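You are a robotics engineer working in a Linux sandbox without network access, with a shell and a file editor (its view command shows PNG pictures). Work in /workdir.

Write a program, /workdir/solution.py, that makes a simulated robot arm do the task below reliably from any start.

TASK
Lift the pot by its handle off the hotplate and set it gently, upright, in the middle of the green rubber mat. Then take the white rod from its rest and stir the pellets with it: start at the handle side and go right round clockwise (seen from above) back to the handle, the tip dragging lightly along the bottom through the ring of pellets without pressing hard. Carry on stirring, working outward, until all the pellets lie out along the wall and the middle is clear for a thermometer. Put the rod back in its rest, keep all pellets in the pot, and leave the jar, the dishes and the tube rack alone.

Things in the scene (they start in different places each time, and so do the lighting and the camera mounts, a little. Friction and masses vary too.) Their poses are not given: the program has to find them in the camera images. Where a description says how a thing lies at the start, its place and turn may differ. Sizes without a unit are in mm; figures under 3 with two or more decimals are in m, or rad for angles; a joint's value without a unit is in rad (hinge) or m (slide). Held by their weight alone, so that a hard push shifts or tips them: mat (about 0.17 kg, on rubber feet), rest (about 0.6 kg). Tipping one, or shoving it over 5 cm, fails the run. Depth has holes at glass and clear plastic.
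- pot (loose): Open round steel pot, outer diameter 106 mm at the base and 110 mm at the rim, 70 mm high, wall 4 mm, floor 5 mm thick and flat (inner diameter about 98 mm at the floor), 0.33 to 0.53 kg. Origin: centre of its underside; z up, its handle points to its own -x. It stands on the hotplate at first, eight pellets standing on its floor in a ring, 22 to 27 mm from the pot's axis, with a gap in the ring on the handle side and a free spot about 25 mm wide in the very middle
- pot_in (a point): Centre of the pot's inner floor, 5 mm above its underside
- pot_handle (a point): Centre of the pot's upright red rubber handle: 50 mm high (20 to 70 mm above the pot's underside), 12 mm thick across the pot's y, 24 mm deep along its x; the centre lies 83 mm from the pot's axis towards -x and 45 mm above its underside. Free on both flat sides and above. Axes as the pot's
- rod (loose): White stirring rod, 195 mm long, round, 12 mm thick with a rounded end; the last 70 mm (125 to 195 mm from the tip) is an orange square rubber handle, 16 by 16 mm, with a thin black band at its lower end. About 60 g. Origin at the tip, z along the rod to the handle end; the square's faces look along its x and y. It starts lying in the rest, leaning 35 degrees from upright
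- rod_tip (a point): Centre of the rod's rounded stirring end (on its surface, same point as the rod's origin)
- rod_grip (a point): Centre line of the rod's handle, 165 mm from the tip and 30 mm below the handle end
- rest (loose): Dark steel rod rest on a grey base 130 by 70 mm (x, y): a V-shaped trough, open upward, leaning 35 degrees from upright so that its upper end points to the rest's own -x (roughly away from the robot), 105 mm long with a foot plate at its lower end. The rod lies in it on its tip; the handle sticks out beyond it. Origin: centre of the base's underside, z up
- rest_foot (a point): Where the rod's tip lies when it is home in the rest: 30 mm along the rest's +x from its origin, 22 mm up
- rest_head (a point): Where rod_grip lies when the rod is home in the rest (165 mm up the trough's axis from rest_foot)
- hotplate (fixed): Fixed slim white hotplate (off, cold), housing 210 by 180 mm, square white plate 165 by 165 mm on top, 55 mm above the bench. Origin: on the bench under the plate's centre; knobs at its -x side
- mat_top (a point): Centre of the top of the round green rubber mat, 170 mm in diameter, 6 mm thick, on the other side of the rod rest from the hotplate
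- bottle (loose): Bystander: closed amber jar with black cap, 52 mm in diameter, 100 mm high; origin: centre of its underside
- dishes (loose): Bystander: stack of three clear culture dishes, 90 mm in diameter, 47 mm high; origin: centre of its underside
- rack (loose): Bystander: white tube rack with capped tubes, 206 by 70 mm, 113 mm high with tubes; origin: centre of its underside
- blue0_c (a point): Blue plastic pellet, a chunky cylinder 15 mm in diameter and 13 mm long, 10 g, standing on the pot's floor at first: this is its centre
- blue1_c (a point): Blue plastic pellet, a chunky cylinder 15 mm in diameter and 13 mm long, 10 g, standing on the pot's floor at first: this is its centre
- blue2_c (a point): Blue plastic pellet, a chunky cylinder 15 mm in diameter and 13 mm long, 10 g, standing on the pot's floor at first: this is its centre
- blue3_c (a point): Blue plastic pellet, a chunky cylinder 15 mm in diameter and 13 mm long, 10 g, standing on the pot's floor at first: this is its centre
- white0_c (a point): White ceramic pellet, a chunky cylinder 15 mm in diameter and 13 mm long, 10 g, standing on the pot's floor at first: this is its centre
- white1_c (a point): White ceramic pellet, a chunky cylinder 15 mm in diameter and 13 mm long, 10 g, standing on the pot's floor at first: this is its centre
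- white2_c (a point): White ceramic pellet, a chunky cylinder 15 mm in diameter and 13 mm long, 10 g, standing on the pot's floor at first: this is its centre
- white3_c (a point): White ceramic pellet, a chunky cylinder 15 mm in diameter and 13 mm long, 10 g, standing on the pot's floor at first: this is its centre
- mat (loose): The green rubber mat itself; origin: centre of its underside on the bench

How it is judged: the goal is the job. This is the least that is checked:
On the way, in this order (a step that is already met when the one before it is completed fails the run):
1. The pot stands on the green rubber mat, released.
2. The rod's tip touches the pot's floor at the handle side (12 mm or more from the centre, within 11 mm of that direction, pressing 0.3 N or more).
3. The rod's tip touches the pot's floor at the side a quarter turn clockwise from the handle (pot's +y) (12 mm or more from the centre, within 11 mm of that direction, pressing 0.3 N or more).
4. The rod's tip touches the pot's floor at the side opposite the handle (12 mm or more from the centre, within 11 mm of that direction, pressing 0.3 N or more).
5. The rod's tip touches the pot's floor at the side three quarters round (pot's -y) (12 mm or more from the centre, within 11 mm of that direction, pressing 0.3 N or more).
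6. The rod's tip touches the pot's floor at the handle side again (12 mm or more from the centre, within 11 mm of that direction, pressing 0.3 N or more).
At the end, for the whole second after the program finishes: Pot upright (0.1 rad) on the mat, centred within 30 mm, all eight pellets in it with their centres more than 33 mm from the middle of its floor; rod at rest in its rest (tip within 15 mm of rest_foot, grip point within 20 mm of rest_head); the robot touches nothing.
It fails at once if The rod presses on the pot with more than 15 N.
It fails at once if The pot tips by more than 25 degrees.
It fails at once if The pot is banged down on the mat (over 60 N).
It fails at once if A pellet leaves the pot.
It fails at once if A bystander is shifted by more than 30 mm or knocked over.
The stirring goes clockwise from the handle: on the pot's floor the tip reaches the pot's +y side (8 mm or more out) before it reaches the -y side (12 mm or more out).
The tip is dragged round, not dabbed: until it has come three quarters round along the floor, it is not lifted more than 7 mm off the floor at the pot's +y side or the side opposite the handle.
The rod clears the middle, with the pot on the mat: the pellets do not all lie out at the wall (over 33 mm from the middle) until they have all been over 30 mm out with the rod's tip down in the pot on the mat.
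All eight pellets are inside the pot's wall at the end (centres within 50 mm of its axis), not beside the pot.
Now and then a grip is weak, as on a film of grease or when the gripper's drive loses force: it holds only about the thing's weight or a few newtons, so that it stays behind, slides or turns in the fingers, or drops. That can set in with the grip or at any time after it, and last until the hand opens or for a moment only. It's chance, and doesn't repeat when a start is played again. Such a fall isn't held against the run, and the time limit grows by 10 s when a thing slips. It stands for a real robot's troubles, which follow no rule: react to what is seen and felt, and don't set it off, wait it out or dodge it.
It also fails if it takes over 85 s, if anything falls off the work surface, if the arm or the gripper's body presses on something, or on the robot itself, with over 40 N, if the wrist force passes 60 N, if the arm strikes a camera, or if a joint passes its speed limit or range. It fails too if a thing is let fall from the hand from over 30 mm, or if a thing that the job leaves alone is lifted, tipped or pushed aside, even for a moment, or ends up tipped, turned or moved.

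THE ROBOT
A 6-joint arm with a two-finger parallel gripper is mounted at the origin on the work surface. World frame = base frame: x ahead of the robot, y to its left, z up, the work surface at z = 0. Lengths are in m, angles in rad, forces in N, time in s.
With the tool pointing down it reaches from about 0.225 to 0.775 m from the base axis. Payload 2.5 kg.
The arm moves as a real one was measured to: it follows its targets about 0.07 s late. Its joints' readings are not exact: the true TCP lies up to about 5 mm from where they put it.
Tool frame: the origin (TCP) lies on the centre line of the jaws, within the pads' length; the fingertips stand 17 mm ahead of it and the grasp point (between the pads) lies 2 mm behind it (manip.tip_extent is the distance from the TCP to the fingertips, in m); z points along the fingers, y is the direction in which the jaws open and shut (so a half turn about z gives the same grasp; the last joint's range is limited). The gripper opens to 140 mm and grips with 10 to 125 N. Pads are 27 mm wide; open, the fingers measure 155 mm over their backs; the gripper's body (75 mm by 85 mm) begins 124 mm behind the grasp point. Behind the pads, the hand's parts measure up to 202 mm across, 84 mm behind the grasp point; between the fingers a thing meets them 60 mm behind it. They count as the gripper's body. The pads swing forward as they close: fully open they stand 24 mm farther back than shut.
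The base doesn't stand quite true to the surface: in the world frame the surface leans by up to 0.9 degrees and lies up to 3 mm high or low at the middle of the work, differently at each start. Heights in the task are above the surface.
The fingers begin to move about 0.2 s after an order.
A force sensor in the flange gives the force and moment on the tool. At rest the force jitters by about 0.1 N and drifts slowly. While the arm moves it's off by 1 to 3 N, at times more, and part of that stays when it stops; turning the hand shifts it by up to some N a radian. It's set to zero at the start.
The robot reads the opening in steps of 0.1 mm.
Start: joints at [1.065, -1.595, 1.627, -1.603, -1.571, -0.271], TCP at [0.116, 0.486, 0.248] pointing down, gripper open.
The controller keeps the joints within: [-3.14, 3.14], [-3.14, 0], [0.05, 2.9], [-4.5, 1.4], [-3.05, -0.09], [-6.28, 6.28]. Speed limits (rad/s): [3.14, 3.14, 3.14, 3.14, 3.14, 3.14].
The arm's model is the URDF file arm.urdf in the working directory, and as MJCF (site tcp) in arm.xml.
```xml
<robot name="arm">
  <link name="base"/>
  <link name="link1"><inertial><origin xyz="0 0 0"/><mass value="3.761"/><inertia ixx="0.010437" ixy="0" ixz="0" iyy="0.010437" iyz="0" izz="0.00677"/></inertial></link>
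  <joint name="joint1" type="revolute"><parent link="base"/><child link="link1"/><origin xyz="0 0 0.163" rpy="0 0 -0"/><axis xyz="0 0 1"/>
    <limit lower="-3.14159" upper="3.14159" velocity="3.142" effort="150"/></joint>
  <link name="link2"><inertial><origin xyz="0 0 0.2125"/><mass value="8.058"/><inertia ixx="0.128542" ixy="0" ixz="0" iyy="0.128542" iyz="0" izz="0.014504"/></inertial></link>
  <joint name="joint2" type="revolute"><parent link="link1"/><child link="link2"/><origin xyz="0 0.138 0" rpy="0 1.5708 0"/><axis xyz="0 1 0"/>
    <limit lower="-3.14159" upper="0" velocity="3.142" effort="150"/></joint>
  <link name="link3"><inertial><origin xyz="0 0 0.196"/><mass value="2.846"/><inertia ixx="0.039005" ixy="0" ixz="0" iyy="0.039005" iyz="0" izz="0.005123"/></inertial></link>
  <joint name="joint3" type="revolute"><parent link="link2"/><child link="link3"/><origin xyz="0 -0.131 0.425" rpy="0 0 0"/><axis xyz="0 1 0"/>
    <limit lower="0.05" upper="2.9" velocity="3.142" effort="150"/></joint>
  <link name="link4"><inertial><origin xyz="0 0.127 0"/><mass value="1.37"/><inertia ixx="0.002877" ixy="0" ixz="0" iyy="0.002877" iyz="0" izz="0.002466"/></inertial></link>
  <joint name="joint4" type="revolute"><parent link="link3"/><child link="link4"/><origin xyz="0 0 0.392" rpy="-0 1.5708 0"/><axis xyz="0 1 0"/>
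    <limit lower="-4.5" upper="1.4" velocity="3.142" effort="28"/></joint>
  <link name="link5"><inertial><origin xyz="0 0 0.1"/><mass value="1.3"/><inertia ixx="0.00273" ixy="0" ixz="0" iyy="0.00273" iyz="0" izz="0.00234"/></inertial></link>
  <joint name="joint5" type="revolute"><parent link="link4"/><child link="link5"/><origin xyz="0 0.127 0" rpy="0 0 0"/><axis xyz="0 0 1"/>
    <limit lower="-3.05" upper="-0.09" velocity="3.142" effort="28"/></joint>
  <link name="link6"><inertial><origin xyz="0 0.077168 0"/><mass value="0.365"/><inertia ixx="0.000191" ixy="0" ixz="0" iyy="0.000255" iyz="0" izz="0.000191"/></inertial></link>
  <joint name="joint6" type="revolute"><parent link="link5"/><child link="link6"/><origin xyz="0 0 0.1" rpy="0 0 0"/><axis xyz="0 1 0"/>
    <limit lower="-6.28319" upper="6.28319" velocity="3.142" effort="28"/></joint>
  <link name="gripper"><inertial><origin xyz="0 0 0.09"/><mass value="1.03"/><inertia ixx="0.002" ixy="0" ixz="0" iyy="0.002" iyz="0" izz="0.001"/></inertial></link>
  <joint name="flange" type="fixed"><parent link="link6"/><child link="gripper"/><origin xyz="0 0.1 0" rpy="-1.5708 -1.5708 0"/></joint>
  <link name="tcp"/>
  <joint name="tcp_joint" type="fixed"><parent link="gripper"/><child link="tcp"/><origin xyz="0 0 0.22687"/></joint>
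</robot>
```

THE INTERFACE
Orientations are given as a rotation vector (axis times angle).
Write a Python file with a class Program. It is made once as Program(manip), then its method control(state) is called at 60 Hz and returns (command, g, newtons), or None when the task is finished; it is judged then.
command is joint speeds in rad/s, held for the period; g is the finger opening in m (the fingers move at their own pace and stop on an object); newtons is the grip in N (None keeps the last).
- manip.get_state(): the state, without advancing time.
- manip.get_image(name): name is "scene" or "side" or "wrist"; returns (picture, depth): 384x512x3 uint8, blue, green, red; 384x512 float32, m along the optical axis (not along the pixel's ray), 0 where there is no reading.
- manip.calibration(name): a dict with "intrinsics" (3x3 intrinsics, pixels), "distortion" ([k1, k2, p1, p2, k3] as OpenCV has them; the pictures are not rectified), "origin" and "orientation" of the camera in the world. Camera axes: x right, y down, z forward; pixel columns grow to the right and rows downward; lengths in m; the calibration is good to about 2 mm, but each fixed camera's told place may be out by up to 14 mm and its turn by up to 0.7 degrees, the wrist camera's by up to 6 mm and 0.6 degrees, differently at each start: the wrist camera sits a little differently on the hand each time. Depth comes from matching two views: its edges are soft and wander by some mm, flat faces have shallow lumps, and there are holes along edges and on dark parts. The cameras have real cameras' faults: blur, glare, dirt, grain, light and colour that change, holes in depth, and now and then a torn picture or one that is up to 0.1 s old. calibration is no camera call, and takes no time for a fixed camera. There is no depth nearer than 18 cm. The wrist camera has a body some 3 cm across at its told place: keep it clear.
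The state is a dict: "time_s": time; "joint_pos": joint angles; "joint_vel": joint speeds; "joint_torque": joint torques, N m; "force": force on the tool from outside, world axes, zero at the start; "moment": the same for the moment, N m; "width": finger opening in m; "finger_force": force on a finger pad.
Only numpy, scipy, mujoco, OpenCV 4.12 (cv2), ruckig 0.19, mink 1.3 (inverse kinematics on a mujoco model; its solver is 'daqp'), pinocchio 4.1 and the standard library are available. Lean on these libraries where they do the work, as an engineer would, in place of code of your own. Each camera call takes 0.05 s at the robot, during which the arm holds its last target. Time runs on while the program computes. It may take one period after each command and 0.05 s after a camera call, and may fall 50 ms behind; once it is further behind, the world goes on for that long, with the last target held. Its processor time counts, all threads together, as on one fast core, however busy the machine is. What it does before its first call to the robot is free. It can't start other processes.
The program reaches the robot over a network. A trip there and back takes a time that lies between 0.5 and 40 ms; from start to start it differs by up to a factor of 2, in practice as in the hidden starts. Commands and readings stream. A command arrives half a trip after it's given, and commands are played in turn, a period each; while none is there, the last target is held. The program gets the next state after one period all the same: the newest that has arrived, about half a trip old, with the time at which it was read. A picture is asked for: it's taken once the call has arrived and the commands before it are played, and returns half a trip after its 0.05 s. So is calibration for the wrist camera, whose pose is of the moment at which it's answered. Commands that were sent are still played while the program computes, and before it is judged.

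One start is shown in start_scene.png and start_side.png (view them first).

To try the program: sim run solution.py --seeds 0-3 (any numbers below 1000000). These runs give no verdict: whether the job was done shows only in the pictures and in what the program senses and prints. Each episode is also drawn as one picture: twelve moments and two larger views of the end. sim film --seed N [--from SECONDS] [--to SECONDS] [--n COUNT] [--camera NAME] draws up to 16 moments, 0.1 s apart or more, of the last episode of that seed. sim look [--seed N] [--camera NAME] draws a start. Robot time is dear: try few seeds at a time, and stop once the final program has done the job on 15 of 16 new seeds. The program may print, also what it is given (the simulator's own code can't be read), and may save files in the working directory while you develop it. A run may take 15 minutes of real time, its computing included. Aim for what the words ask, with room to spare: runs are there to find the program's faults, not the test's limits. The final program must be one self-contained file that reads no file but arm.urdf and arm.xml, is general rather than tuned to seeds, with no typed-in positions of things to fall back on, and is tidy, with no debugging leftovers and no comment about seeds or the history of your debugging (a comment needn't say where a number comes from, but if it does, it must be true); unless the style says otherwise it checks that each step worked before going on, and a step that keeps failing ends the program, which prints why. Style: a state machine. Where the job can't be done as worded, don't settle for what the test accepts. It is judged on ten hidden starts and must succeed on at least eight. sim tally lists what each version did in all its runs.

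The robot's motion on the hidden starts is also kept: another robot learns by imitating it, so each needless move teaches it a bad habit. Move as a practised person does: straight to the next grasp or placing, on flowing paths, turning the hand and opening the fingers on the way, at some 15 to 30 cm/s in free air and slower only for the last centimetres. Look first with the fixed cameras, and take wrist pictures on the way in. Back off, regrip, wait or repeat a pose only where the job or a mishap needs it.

```bash
cd /workdir; ls -la; cat arm.xml; sim --help; nproc; free -g
```

View /workdir/start_scene.png

View /workdir/start_side.png

```text
total 560
drwxr-xr-x  3 agent agent   4096 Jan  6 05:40 .
drwxr-xr-x 23 root  root    4096 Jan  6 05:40 ..
-rw-r--r--  1 agent agent   2854 Jan  1  1970 arm.urdf
-rw-r--r--  1 agent agent   1910 Jan  1  1970 arm.xml
drwxr-xr-x  2 agent agent   4096 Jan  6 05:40 pics
-rw-r--r--  1 agent agent 281089 Jan  1  1970 start_scene.png
-rw-r--r--  1 agent agent 266340 Jan  1  1970 start_side.png
<mujoco model="arm">
  <compiler angle="radian" eulerseq="XYZ"/>
  <worldbody>
    <body name="link1" pos="0 0 0.163" euler="0 0 -0">
      <joint name="joint1" axis="0 0 1" range="-3.14159 3.14159" armature="2.92"/>
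      <inertial pos="0 0 0" mass="3.761" fullinertia="0.010437 0.010437 0.00677 0 0 0"/>
      <body name="link2" pos="0 0.138 0" euler="0 1.5708 0">
        <joint name="joint2" axis="0 1 0" range="-3.14159 0" armature="2.93"/>
        <inertial pos="0 0 0.2125" mass="8.058" fullinertia="0.128542 0.128542 0.014504 0 0 0"/>
        <body name="link3" pos="0 -0.131 0.425" euler="0 0 0">
          <joint name="joint3" axis="0 1 0" range="0.05 2.9" armature="2.59"/>
          <inertial pos="0 0 0.196" mass="2.846" fullinertia="0.039005 0.039005 0.005123 0 0 0"/>
          <body name="link4" pos="0 0 0.392" euler="-0 1.5708 0">
            <joint name="joint4" axis="0 1 0" range="-4.5 1.4" armature="0.304"/>
            <inertial pos="0 0.127 0" mass="1.37" fullinertia="0.002877 0.002877 0.002466 0 0 0"/>
            <body name="link5" pos="0 0.127 0" euler="0 0 0">
              <joint name="joint5" axis="0 0 1" range="-3.05 -0.09" armature="0.299"/>
              <inertial pos="0 0 0.1" mass="1.3" fullinertia="0.00273 0.00273 0.00234 0 0 0"/>
              <body name="link6" pos="0 0 0.1" euler="0 0 0">
                <joint name="joint6" axis="0 1 0" range="-6.28319 6.28319" armature="0.292"/>
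                <inertial pos="0 0.077168 0" mass="0.365" fullinertia="0.000191 0.000255 0.000191 0 0 0"/>
                <body name="gripper" pos="0 0.1 0" euler="-1.5708 -1.5708 0">
                  <inertial pos="0 0 0.090" mass="1.03" diaginertia="0.002 0.002 0.001"/>
                  <site name="tcp" pos="0 0 0.22687"/>
                </body>
              </body>
            </body>
          </body>
        </body>
      </body>
    </body>
  </worldbody>
</mujoco>usage: sim [-h] {run,look,film,tally} ...

positional arguments:
  {run,look,film,tally}

options:
  -h, --help            show this help message and exit
4
               total        used        free      shared  buff/cache   available
Mem:               7           0           6           0           0           7
Swap:              0           0           0
```

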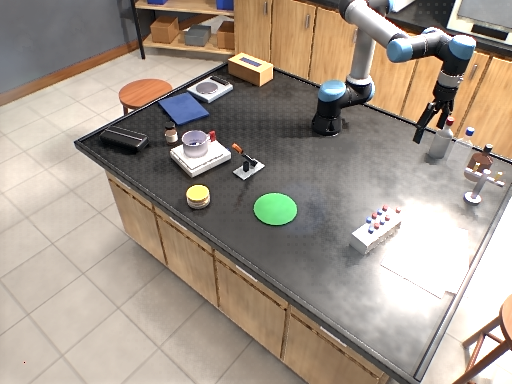

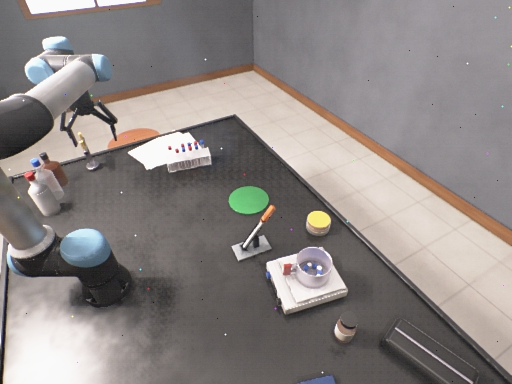

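```bash
cd /workdir; for c in run look film tally; do sim $c --help; done; ls pics; python -V; which python sim; sim tally
```

```text
usage: sim run [-h] [--seeds SEEDS] [--film] program

positional arguments:
  program

options:
  -h, --help     show this help message and exit
  --seeds SEEDS
  --film
usage: sim look [-h] [--seed SEED] [--camera CAMERA]

options:
  -h, --help       show this help message and exit
  --seed SEED
  --camera CAMERA
usage: sim film [-h] [--seed SEED] [--from START] [--to STOP] [--n N]
                [--camera CAMERA]

options:
  -h, --help       show this help message and exit
  --seed SEED
  --from START
  --to STOP
  --n N
  --camera CAMERA
usage: sim tally [-h] [program]

positional arguments:
  program

options:
  -h, --help  show this help message and exit
Python 3.13.15
/bin/python
/bin/sim
no runs yet
```

```bash
cd /workdir; for s in 0 1 2 3; do sim look --seed $s; done; sim look --seed 0 --camera wrist; ls pics
```

```text
picture: /workdir/pics/look_1.png
picture: /workdir/pics/look_2.png
picture: /workdir/pics/look_3.png
picture: /workdir/pics/look_4.png
picture: /workdir/pics/look_5.png
look_1.png
look_2.png
look_3.png
look_4.png
look_5.png
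```

```bash
cd /workdir; python -c "
import cv2,numpy as np
I=[cv2.imread(f'pics/look_{i}.png') for i in range(1,6)]
print([i.shape for i in I])
cv2.imwrite('m.png',np.vstack([np.hstack(I[:2]),np.hstack(I[2:4])]))"
```

View /workdir/m.png

View /workdir/pics/look_5.png

```text
[(384, 512, 3), (384, 512, 3), (384, 512, 3), (384, 512, 3), (384, 512, 3)]
```

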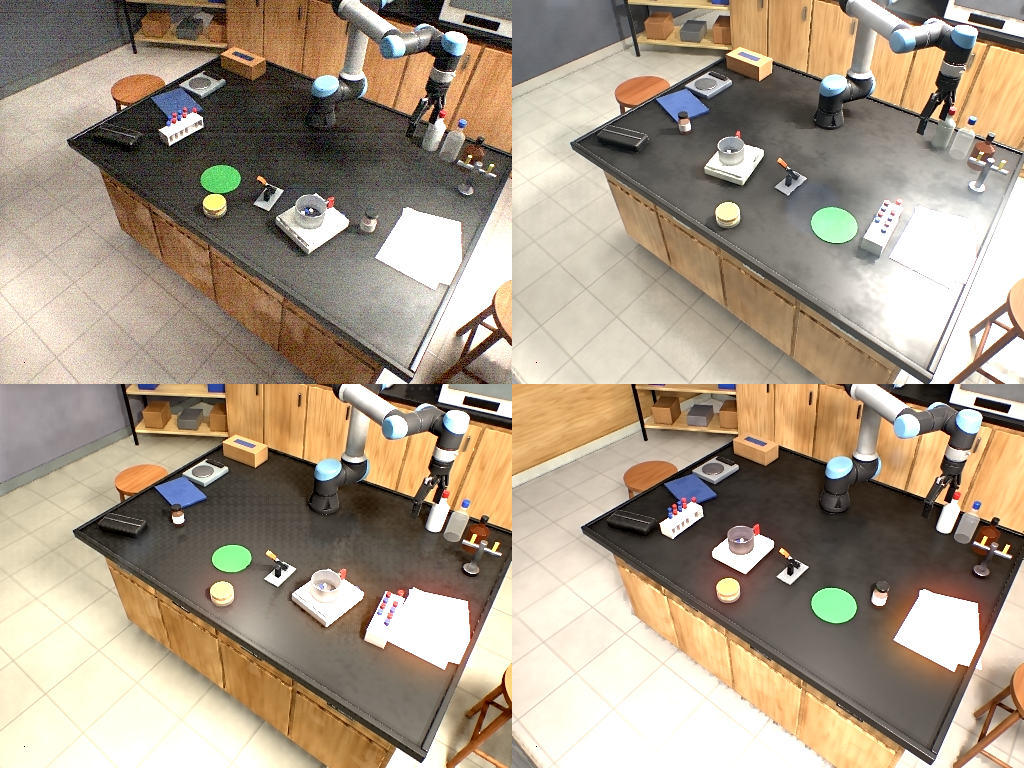

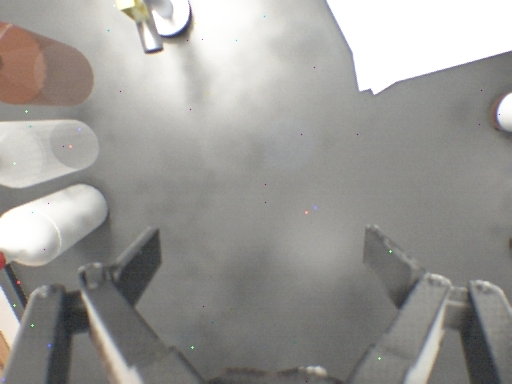

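```bash
cd /workdir; mkdir -p data; cat > probe0.py <<'E'
import numpy as np, pickle, time, os
class Program:
    def __init__(s, manip):
        s.m=manip; print([a for a in dir(manip) if not a.startswith('_')], manip.tip_extent)
    def control(s, st):
        d={'state':st}
        for n in ['scene','side','wrist']:
            d[n]=[s.m.get_image(n) for _ in range(2)]
            d[n+'_cal']=s.m.calibration(n)
        print(st, s.m.get_state()['time_s'])
        for n in ['scene','side','wrist']: print(n,d[n+'_cal'])
        pickle.dump(d,open(f'data/p0_{time.time_ns()}.pkl','wb'))
        return None
E
time sim run probe0.py --seeds 0-5; ls data
```

```text
seed 0: ran (1.73 s)
  peaks (forces smoothed over 0.04 s; joint_speed as a share of its limit): {'wrist_N': 0.04, 'joint_speed': 0.0}
  printed:
    ['IKError', 'calibration', 'get_image', 'get_state', 'tip_extent'] 0.017
    {'time_s': 0.0, 'joint_pos': array([ 1.0647  , -1.5945  ,  1.6272  , -1.6035  , -1.5708  , -0.271308]), 'joint_vel': array([ 1.55103760e-03, -1.03620671e-03, -2.66415439e-03, -2.28166372e-03,
           -2.54829816e-03,  9.76593389e-05]), 'joint_torque': array([ 2.32118626e-02, -2.28399166e+01, -2.36798098e+01, -2.63091316e+00,
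           -1.40751103e-02,  5.06074634e-03]), 'force': array([0., 0., 0.]), 'moment': array([-4.36107096e-05, -6.13616616e-04,  3.71183072e-04]), 'finger_force': 0.0, 'width': 0.139968} 0.425
    scene {'intrinsics': array([[394.952,   0.   , 253.036],
           [  0.   , 394.952, 173.66 ],
           [  0.   ,   0.   ,   1.   ]]), 'distortion': array([0., 0., 0., 0., 0.]), 'origin': array([1.46323204, 0.72166912, 1.18828293]), 'orientation': array([-1.12518148, -2.34602277,  0.98236886])}
    side {'intrinsics': array([[312.088,   0.   , 254.596],
           [  0.   , 311.704, 193.084],
           [  0.   ,   0.   ,   1.   ]]), 'distortion': array([-5.351e-02,  6.217e-02,  3.000e-05,  8.800e-04, -2.040e-02]), 'origin': array([ 0.1910063 , -0.72691408,  0.86726488]), 'orientation': array([-2.23472242,  0.56627874, -0.24952489])}
    wrist {'intrinsics': array([[312.728,   0.   , 257.1  ],
           [  0.   , 312.368, 194.532],
           [  0.   ,   0.   ,   1.   ]]), 'distortion': array([-0.05466,  0.06127, -0.00058,  0.00097, -0.02018]), 'origin': array([0.13333748, 0.56654809, 0.45562689]), 'orientation': array([ 2.87624274, -0.33918132, -0.04121024])}
seed 1: ran (1.72 s)
  peaks (forces smoothed over 0.04 s; joint_speed as a share of its limit): {'wrist_N': 0.02, 'joint_speed': 0.0}
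  printed:
    ['IKError', 'calibration', 'get_image', 'get_state', 'tip_extent'] 0.017
    {'time_s': 0.0, 'joint_pos': array([ 1.0647  , -1.5945  ,  1.6272  , -1.6035  , -1.5708  , -0.271296]), 'joint_vel': array([-5.63818965e-04,  7.27010317e-04, -3.29566641e-03, -5.37665449e-05,
            3.36434835e-03,  2.67802050e-03]), 'joint_torque': array([-3.42171867e-01, -2.22592344e+01, -2.37099619e+01, -2.65569048e+00,
           -1.22474422e-02,  1.15603357e-02]), 'force': array([0., 0., 0.]), 'moment': array([0.00711217, 0.00474117, 0.00267994]), 'finger_force': 0.0, 'width': 0.139968} 0.4083
    scene {'intrinsics': array([[394.952,   0.   , 253.036],
           [  0.   , 394.952, 173.66 ],
           [  0.   ,   0.   ,   1.   ]]), 'distortion': array([0., 0., 0., 0., 0.]), 'origin': array([1.48360536, 0.71116095, 1.12393718]), 'orientation': array([-1.14034649, -2.31939972,  1.00259192])}
    side {'intrinsics': array([[312.088,   0.   , 254.596],
           [  0.   , 311.704, 193.084],
           [  0.   ,   0.   ,   1.   ]]), 'distortion': array([-5.351e-02,  6.217e-02,  3.000e-05,  8.800e-04, -2.040e-02]), 'origin': array([ 0.20127217, -0.70507932,  0.89270255]), 'orientation': array([-2.24913877,  0.6164144 , -0.2243917 ])}
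    wrist {'intrinsics': array([[312.728,   0.   , 257.1  ],
           [  0.   , 312.368, 194.532],
           [  0.   ,   0.   ,   1.   ]]), 'distortion': array([-0.05466,  0.06127, -0.00058,  0.00097, -0.02018]), 'origin': array([0.13334075, 0.56654695, 0.45562788]), 'orientation': array([ 2.87624292, -0.33918162, -0.04121016])}
seed 2: ran (1.77 s)
  peaks (forces smoothed over 0.04 s; joint_speed as a share of its limit): {'wrist_N': 0.03, 'joint_speed': 0.0}
  printed:
    ['IKError', 'calibration', 'get_image', 'get_state', 'tip_extent'] 0.017
    {'time_s': 0.0, 'joint_pos': array([ 1.0647  , -1.5945  ,  1.6272  , -1.6035  , -1.5708  , -0.271296]), 'joint_vel': array([-0.00149367, -0.00127042,  0.00209499,  0.00117328,  0.00212866,
           -0.00251996]), 'joint_torque': array([ 1.11697055e-01, -2.30049348e+01, -2.36715087e+01, -2.62475876e+00,
           -9.83973531e-03, -8.92207395e-03]), 'force': array([0., 0., 0.]), 'moment': array([-0.00010918,  0.00103324,  0.00077916]), 'finger_force': 0.0, 'width': 0.139968} 0.4667
    scene {'intrinsics': array([[394.952,   0.   , 253.036],
           [  0.   , 394.952, 173.66 ],
           [  0.   ,   0.   ,   1.   ]]), 'distortion': array([0., 0., 0., 0., 0.]), 'origin': array([1.47599139, 0.73346665, 1.16604167]), 'orientation': array([-1.15257605, -2.34503936,  1.00508409])}
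    side {'intrinsics': array([[312.088,   0.   , 254.596],
           [  0.   , 311.704, 193.084],
           [  0.   ,   0.   ,   1.   ]]), 'distortion': array([-5.351e-02,  6.217e-02,  3.000e-05,  8.800e-04, -2.040e-02]), 'origin': array([ 0.18709446, -0.7072371 ,  0.90153675]), 'orientation': array([-2.25190889,  0.59794042, -0.27323059])}
    wrist {'intrinsics': array([[312.728,   0.   , 257.1  ],
           [  0.   , 312.368, 194.532],
           [  0.   ,   0.   ,   1.   ]]), 'distortion': array([-0.05466,  0.06127, -0.00058,  0.00097, -0.02018]), 'origin': array([0.13334563, 0.56654619, 0.4556293 ]), 'orientation': array([ 2.87624281, -0.33918157, -0.04121037])}
seed 3: ran (1.73 s)
  peaks (forces smoothed over 0.04 s; joint_speed as a share of its limit): {'wrist_N': 0.02, 'joint_speed': 0.0}
  printed:
    ['IKError', 'calibration', 'get_image', 'get_state', 'tip_extent'] 0.017
    {'time_s': 0.0, 'joint_pos': array([ 1.0647  , -1.5945  ,  1.6272  , -1.6035  , -1.5708  , -0.271296]), 'joint_vel': array([-0.00177498,  0.00165556,  0.00034648,  0.00181305, -0.00093853,
           -0.00159599]), 'joint_torque': array([ 4.19158218e-01, -2.30458768e+01, -2.36709975e+01, -2.60978490e+00,
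            2.20882617e-02, -1.73898672e-03]), 'force': array([0., 0., 0.]), 'moment': array([-0.00559901,  0.00087696,  0.00426827]), 'finger_force': 0.0, 'width': 0.139968} 0.425
    scene {'intrinsics': array([[394.952,   0.   , 253.036],
           [  0.   , 394.952, 173.66 ],
           [  0.   ,   0.   ,   1.   ]]), 'distortion': array([0., 0., 0., 0., 0.]), 'origin': array([1.46411354, 0.72549753, 1.17356876]), 'orientation': array([-1.15731427, -2.35675314,  1.00541129])}
    side {'intrinsics': array([[312.088,   0.   , 254.596],
           [  0.   , 311.704, 193.084],
           [  0.   ,   0.   ,   1.   ]]), 'distortion': array([-5.351e-02,  6.217e-02,  3.000e-05,  8.800e-04, -2.040e-02]), 'origin': array([ 0.15720632, -0.69187723,  0.86346953]), 'orientation': array([-2.2420301 ,  0.58045309, -0.2946986 ])}
    wrist {'intrinsics': array([[312.728,   0.   , 257.1  ],
           [  0.   , 312.368, 194.532],
           [  0.   ,   0.   ,   1.   ]]), 'distortion': array([-0.05466,  0.06127, -0.00058,  0.00097, -0.02018]), 'origin': array([0.13333964, 0.56654663, 0.45562748]), 'orientation': array([ 2.87624284, -0.33918153, -0.04121007])}
seed 4: ran (1.77 s)
  peaks (forces smoothed over 0.04 s; joint_speed as a share of its limit): {'wrist_N': 0.03, 'joint_speed': 0.0}
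  printed:
    ['IKError', 'calibration', 'get_image', 'get_state', 'tip_extent'] 0.017
    {'time_s': 0.0, 'joint_pos': array([ 1.0647  , -1.5945  ,  1.6272  , -1.6035  , -1.5708  , -0.271296]), 'joint_vel': array([-0.00058961,  0.00084559, -0.0017986 , -0.00033945, -0.00199314,
            0.0010498 ]), 'joint_torque': array([-2.53854406e-01, -2.22872254e+01, -2.37202396e+01, -2.65269250e+00,
           -2.82185004e-02, -6.78256281e-03]), 'force': array([0., 0., 0.]), 'moment': array([ 0.00099322, -0.00185765,  0.00869291]), 'finger_force': 0.0, 'width': 0.139968} 0.4583
    scene {'intrinsics': array([[394.952,   0.   , 253.036],
           [  0.   , 394.952, 173.66 ],
           [  0.   ,   0.   ,   1.   ]]), 'distortion': array([0., 0., 0., 0., 0.]), 'origin': array([1.48755659, 0.75618186, 1.15996991]), 'orientation': array([-1.14682946, -2.30785558,  1.03417892])}
    side {'intrinsics': array([[312.088,   0.   , 254.596],
           [  0.   , 311.704, 193.084],
           [  0.   ,   0.   ,   1.   ]]), 'distortion': array([-5.351e-02,  6.217e-02,  3.000e-05,  8.800e-04, -2.040e-02]), 'origin': array([ 0.2131356 , -0.73443459,  0.91026047]), 'orientation': array([-2.27481959,  0.52909287, -0.21157613])}
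    wrist {'intrinsics': array([[312.728,   0.   , 257.1  ],
           [  0.   , 312.368, 194.532],
           [  0.   ,   0.   ,   1.   ]]), 'distortion': array([-0.05466,  0.06127, -0.00058,  0.00097, -0.02018]), 'origin': array([0.13334058, 0.5665472 , 0.45562794]), 'orientation': array([ 2.87624289, -0.33918146, -0.04121012])}
seed 5: ran (1.7 s)
  peaks (forces smoothed over 0.04 s; joint_speed as a share of its limit): {'wrist_N': 0.02, 'joint_speed': 0.0}
  printed:
    ['IKError', 'calibration', 'get_image', 'get_state', 'tip_extent'] 0.017
    {'time_s': 0.0, 'joint_pos': array([ 1.0647  , -1.5945  ,  1.6272  , -1.6035  , -1.5708  , -0.271296]), 'joint_vel': array([ 1.01655538e-03,  3.37616081e-03, -1.90781230e-03, -3.32701755e-03,
            9.95188476e-04,  3.85037015e-07]), 'joint_torque': array([ 3.86795735e-02, -2.30692847e+01, -2.36842390e+01, -2.61265356e+00,
           -3.15045125e-02,  5.78619197e-03]), 'force': array([0., 0., 0.]), 'moment': array([-0.00836598, -0.00294241, -0.00071373]), 'finger_force': 0.0, 'width': 0.139968} 0.3917
    scene {'intrinsics': array([[394.952,   0.   , 253.036],
           [  0.   , 394.952, 173.66 ],
           [  0.   ,   0.   ,   1.   ]]), 'distortion': array([0., 0., 0., 0., 0.]), 'origin': array([1.4734982 , 0.70864542, 1.17175126]), 'orientation': array([-1.08911998, -2.35884086,  0.99761103])}
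    side {'intrinsics': array([[312.088,   0.   , 254.596],
           [  0.   , 311.704, 193.084],
           [  0.   ,   0.   ,   1.   ]]), 'distortion': array([-5.351e-02,  6.217e-02,  3.000e-05,  8.800e-04, -2.040e-02]), 'origin': array([ 0.16838932, -0.72062324,  0.88525133]), 'orientation': array([-2.21067529,  0.60948441, -0.24249704])}
    wrist {'intrinsics': array([[312.728,   0.   , 257.1  ],
           [  0.   , 312.368, 194.532],
           [  0.   ,   0.   ,   1.   ]]), 'distortion': array([-0.05466,  0.06127, -0.00058,  0.00097, -0.02018]), 'origin': array([0.13334355, 0.56654671, 0.45562879]), 'orientation': array([ 2.87624295, -0.33918171, -0.04121008])}
6 run
p0_1799214095222087243.pkl
p0_1799214095281224939.pkl
p0_1799214095315152197.pkl
p0_1799214095325216937.pkl
p0_1799214099999629198.pkl
p0_1799214100117927811.pkl

real	0m10.534s
user	0m0.028s
sys	0m0.004s
```

```bash
cd /workdir; cat > tl.py <<'E'
import numpy as np, cv2, pickle, glob, mujoco
from scipy.spatial.transform import Rotation as Rot
np.set_printoptions(precision=4,suppress=True,linewidth=160)
def cloud(dep,cal):
    v,u=np.mgrid[:384,:512]
    n=cv2.undistortPoints(np.stack([u,v],-1).reshape(-1,1,2).astype(np.float32),cal['intrinsics'],cal['distortion']).reshape(384,512,2)
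    P=np.dstack([n*dep[...,None],dep])
    return P@Rot.from_rotvec(cal['orientation']).as_matrix().T+cal['origin']
M=mujoco.MjModel.from_xml_path('arm.xml');D=mujoco.MjData(M)
def fk(q):
    D.qpos[:]=q;mujoco.mj_kinematics(M,D);return D.site_xpos[0].copy(),D.site_xmat[0].reshape(3,3).copy()
E
cat > a0.py <<'E'
from tl import *
fs=sorted(glob.glob('data/p0_*'))
rows=[]
for f in fs:
    d=pickle.load(open(f,'rb'));print(d['scene_cal']['origin'])
    row=[]
    for n in ['scene','side']:
        im,dep=d[n][0];P=cloud(dep,d[n+'_cal'])
        ok=(dep>0)&(P[...,0]>.2)&(P[...,0]<.9)&(abs(P[...,1])<.5)
        ys,xs=np.nonzero(ok&(P[...,2]>0.03)&(abs(P[...,1])<.35)&(P[...,0]>.35)&(P[...,2]<.2))
        cx,cy=(235,185) if n=='scene' else (275,235)
        sl=(slice(cy-70,cy+70),slice(cx-110,cx+110))
        h=cv2.applyColorMap(np.clip((P[...,2]+.02)/.18*255,0,255).astype(np.uint8),cv2.COLORMAP_TURBO);h[dep==0]=0
        row+= [cv2.resize(im[sl],None,fx=2,fy=2,interpolation=cv2.INTER_CUBIC),cv2.resize(h[sl],None,fx=2,fy=2,interpolation=0)]
    rows.append(np.hstack(row))
cv2.imwrite('m.png',np.vstack(rows))
p,R=fk(d['state']['joint_pos']);c=d['wrist_cal'];print(p,R,R.T@(c['origin']-p),R.T@Rot.from_rotvec(c['orientation']).as_matrix(),sep='\n')
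E
python a0.py
```

View /workdir/m.png

```text
[1.476  0.7335 1.166 ]
[1.4632 0.7217 1.1883]
[1.4836 0.7112 1.1239]
[1.4641 0.7255 1.1736]
[1.4735 0.7086 1.1718]
[1.4876 0.7562 1.16  ]
[0.1163 0.4863 0.2482]
[[ 0.2326  0.9726  0.    ]
 [ 0.9726 -0.2326 -0.    ]
 [-0.      0.     -1.    ]]
[ 0.082  -0.0021 -0.2074]
[[ 0.0001 -0.9697 -0.2443]
 [ 1.     -0.      0.0006]
 [-0.0006 -0.2443  0.9697]]
```

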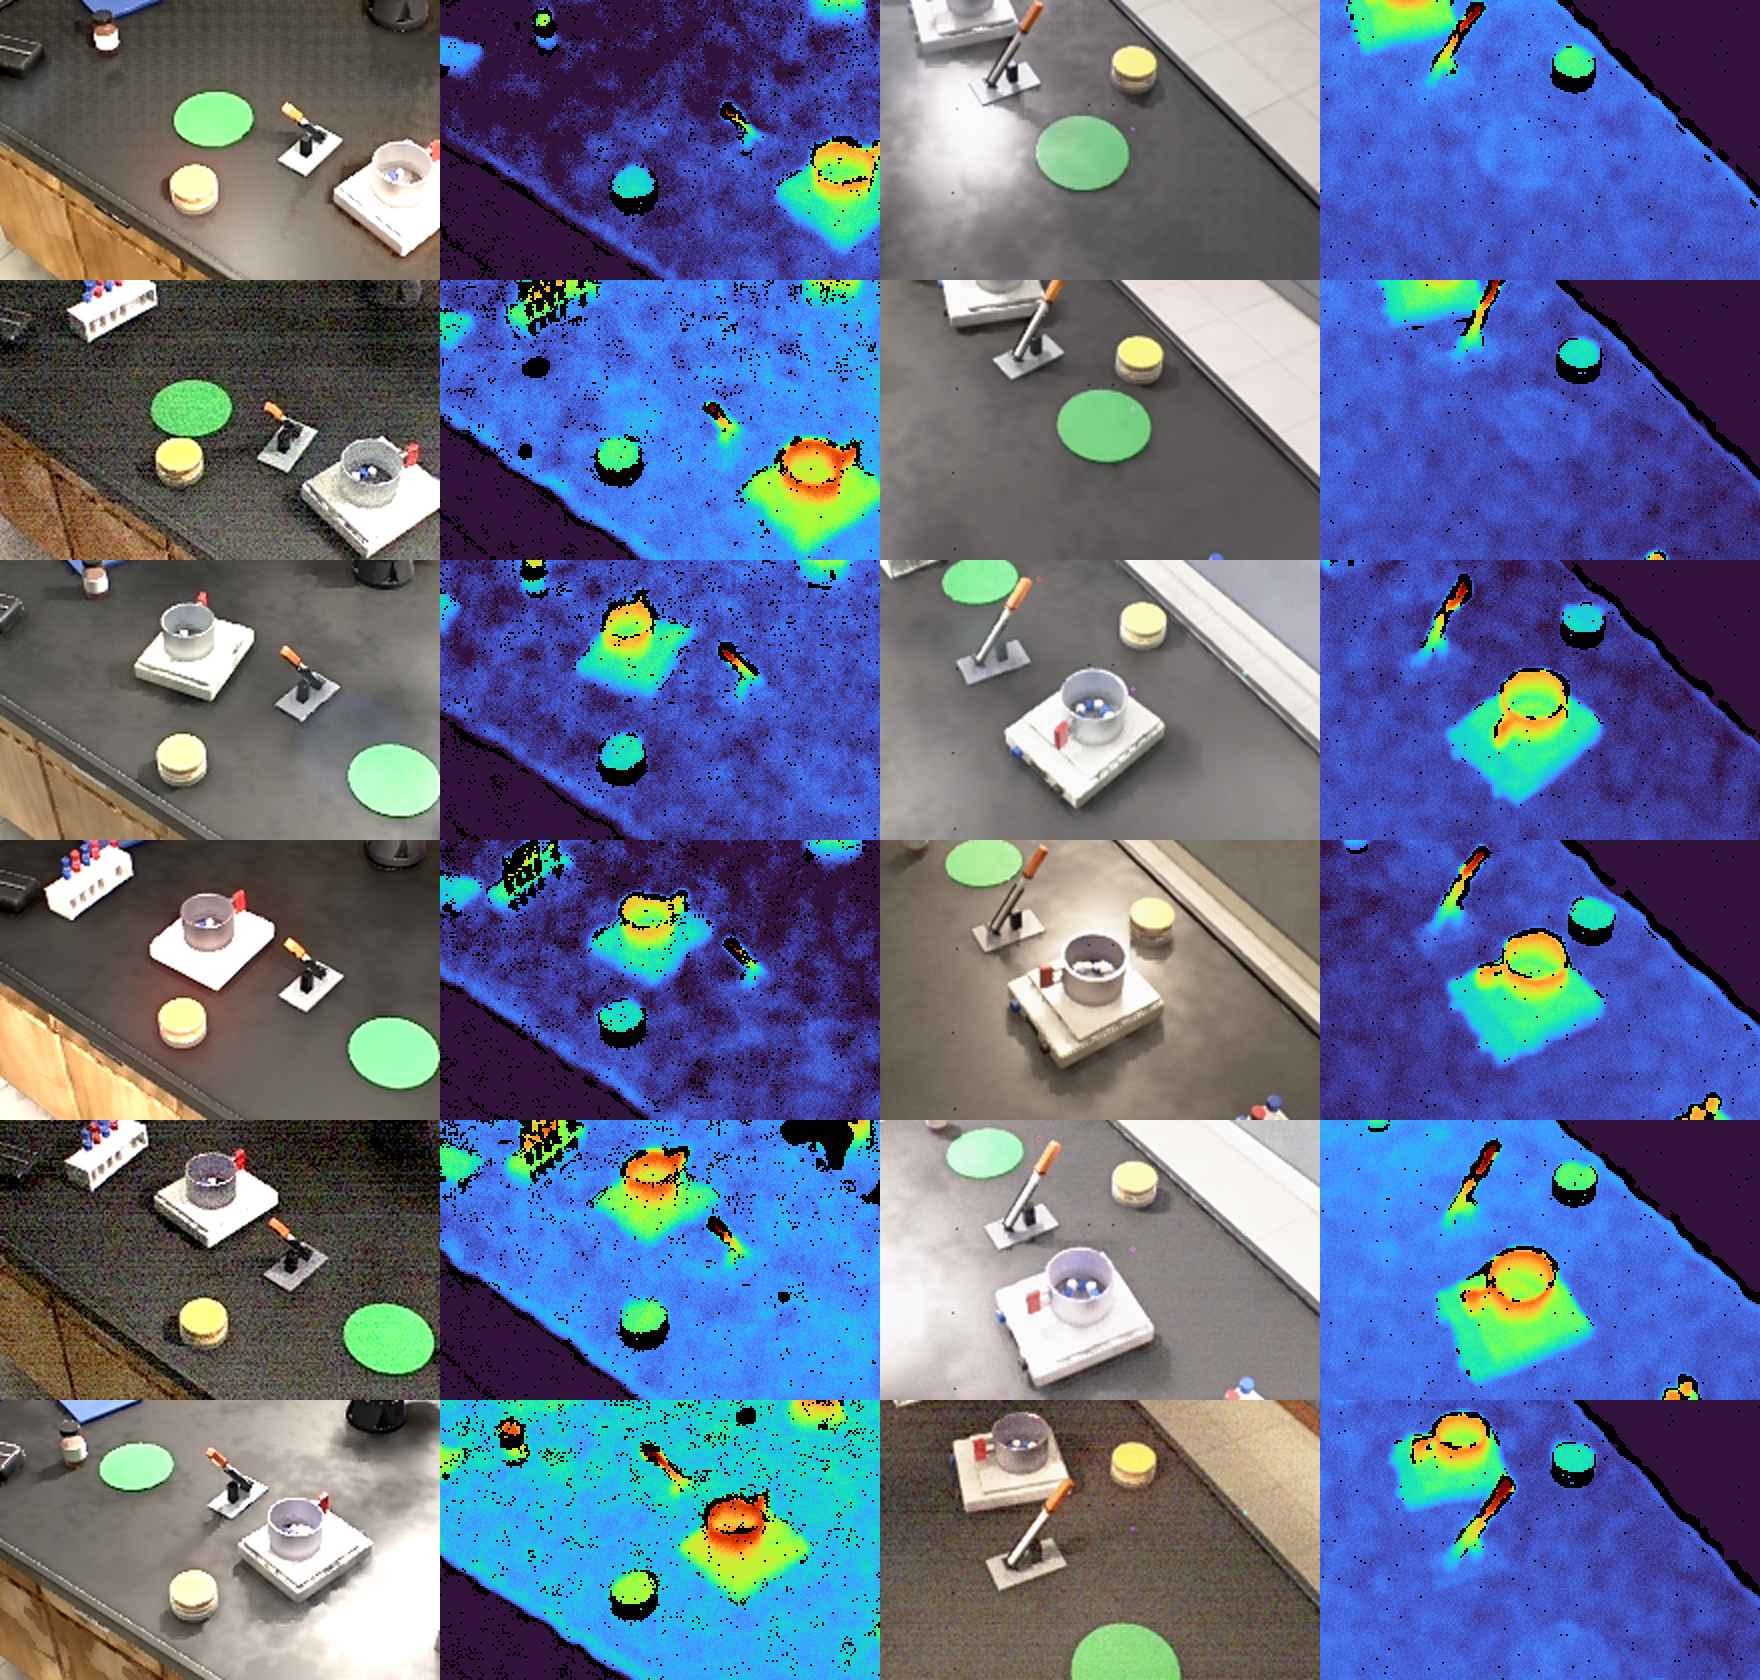

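```bash
cd /workdir; cat > a1.py <<'E'
from tl import *
fs=sorted(glob.glob('data/p0_*'))
rows=[]
for f in fs:
    d=pickle.load(open(f,'rb'))
    row=[]
    for n in ['scene','side']:
        im,dep=d[n][0];cal=d[n+'_cal'];P=cloud(dep,cal)
        ok=(dep>0)&(P[...,0]>.2)&(P[...,0]<.8)&(abs(P[...,1])<.55)
        Q=P[ok];A=np.c_[Q[:,:2]-[.5,0],np.ones(len(Q))];c=np.array([0,0,np.median(Q[:,2])])
        for t in (.02,.012,.008,.008):
            w=abs(Q[:,2]-A@c)<t;c=np.linalg.lstsq(A[w],Q[w,2],rcond=None)[0]
        H=P[...,2]-(P[...,0]-.5)*c[0]-P[...,1]*c[1]-c[2]
        hsv=cv2.cvtColor(cv2.GaussianBlur(im,(3,3),0),cv2.COLOR_BGR2HSV)
        g=ok&(hsv[...,0]>45)&(hsv[...,0]<85)&(hsv[...,1]>60)&(hsv[...,2]>100)
        o=ok&(hsv[...,0]>5)&(hsv[...,0]<25)&(hsv[...,1]>90)&(hsv[...,2]>100)&(H>.12)&(H<.2)&(P[...,0]>.35)
        print(n,c,'mat',np.median(P[g],0),g.sum(),'rod',np.median(P[o],0),o.sum(),np.median(hsv[o],0),np.median(hsv[g],0))
        T=np.zeros((400,560,3),np.uint8);Hm=T.copy()
        ok=(dep>0)&(P[...,0]>.1)&(P[...,0]<.9)&(abs(P[...,1])<.55)&(H<.25)&(H>-.03)
        idx=np.argsort(H[ok]);Q=P[ok][idx];col=cv2.applyColorMap(np.clip(H[ok][idx]/.18*255,0,255).astype(np.uint8),cv2.COLORMAP_TURBO)[:,0]
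        for p,cc,c2 in zip(Q,col,im[ok][idx]):
            cv2.circle(T,(int(280-p[1]*500),int((.9-p[0])*500)),1,tuple(int(x) for x in (cc if cc[0]!=0 and n=='side' else c2)),-1)
        row.append(T)
    rows.append(np.hstack(row))
cv2.imwrite('m.png',np.vstack([np.hstack(rows[i:i+2]) for i in (0,2,4)]))
E
python a1.py
```

View /workdir/m.png

```text
scene [ 0.0013  0.0217 -0.013 ] mat [ 0.567  -0.0967 -0.0103] 944 rod [0.5853 0.1115 0.1361] 4 [ 20.  125.5 232. ] [ 61.  99. 255.]
side [0.0095 0.0153 0.002 ] mat [ 0.5875 -0.1162  0.0064] 1282 rod [0.6053 0.1189 0.1479] 43 [ 10. 157. 168.] [ 65.  84. 202.]
scene [-0.0069  0.0171  0.0106] mat [ 0.6067 -0.1014  0.0147] 929 rod [0.6168 0.1205 0.159 ] 9 [ 16. 134. 251.] [ 62. 132. 224.]
side [-0.0091  0.0146 -0.0032] mat [ 0.6097 -0.1089 -0.0012] 1386 rod [0.6355 0.1273 0.1439] 44 [ 13.  152.5 217.5] [ 64. 107. 211.]
scene [-0.0099  0.0048 -0.0052] mat [ 0.5668  0.3404 -0.0016] 1074 rod [0.5446 0.0924 0.1433] 21 [ 11. 150. 245.] [ 68.  72. 255.]
side [-0.0172 -0.0021 -0.0083] mat [ 0.5602  0.3464 -0.0044] 768 rod [0.5489 0.095  0.1379] 45 [ 13. 128. 231.] [ 66.  103.  240.5]
scene [ 0.0138  0.0005 -0.0136] mat [ 0.5644  0.3298 -0.0082] 1361 rod [0.5647 0.1013 0.1291] 4 [ 19.5 136.5 252. ] [ 67.  93. 255.]
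side [ 0.0185 -0.0068 -0.0082] mat [ 0.5647  0.3235 -0.0048] 738 rod [0.5806 0.1094 0.1356] 47 [ 10. 174. 174.] [ 53.  84. 237.]
scene [-0.0064  0.0064  0.0133] mat [0.5655 0.3148 0.0198] 1311 rod [0.5926 0.059  0.163 ] 7 [ 13. 170. 240.] [ 64. 134. 254.]
side [0.0022 0.0203 0.008 ] mat [0.5922 0.3009 0.0181] 235 rod [0.5809 0.0768 0.1579] 44 [ 14.  129.  235.5] [ 71.  67. 249.]
scene [-0.0187 -0.0035  0.0267] mat [ 0.524  -0.3349  0.0326] 589 rod [ 0.498  -0.0998  0.162 ] 15 [  9. 166. 186.] [ 66.  76. 255.]
side [-0.0161  0.0016 -0.0018] mat [ 0.4999 -0.3515  0.0028] 2245 rod [ 0.5153 -0.0903  0.1501] 75 [ 11. 160. 204.] [ 55. 106. 217.]
```

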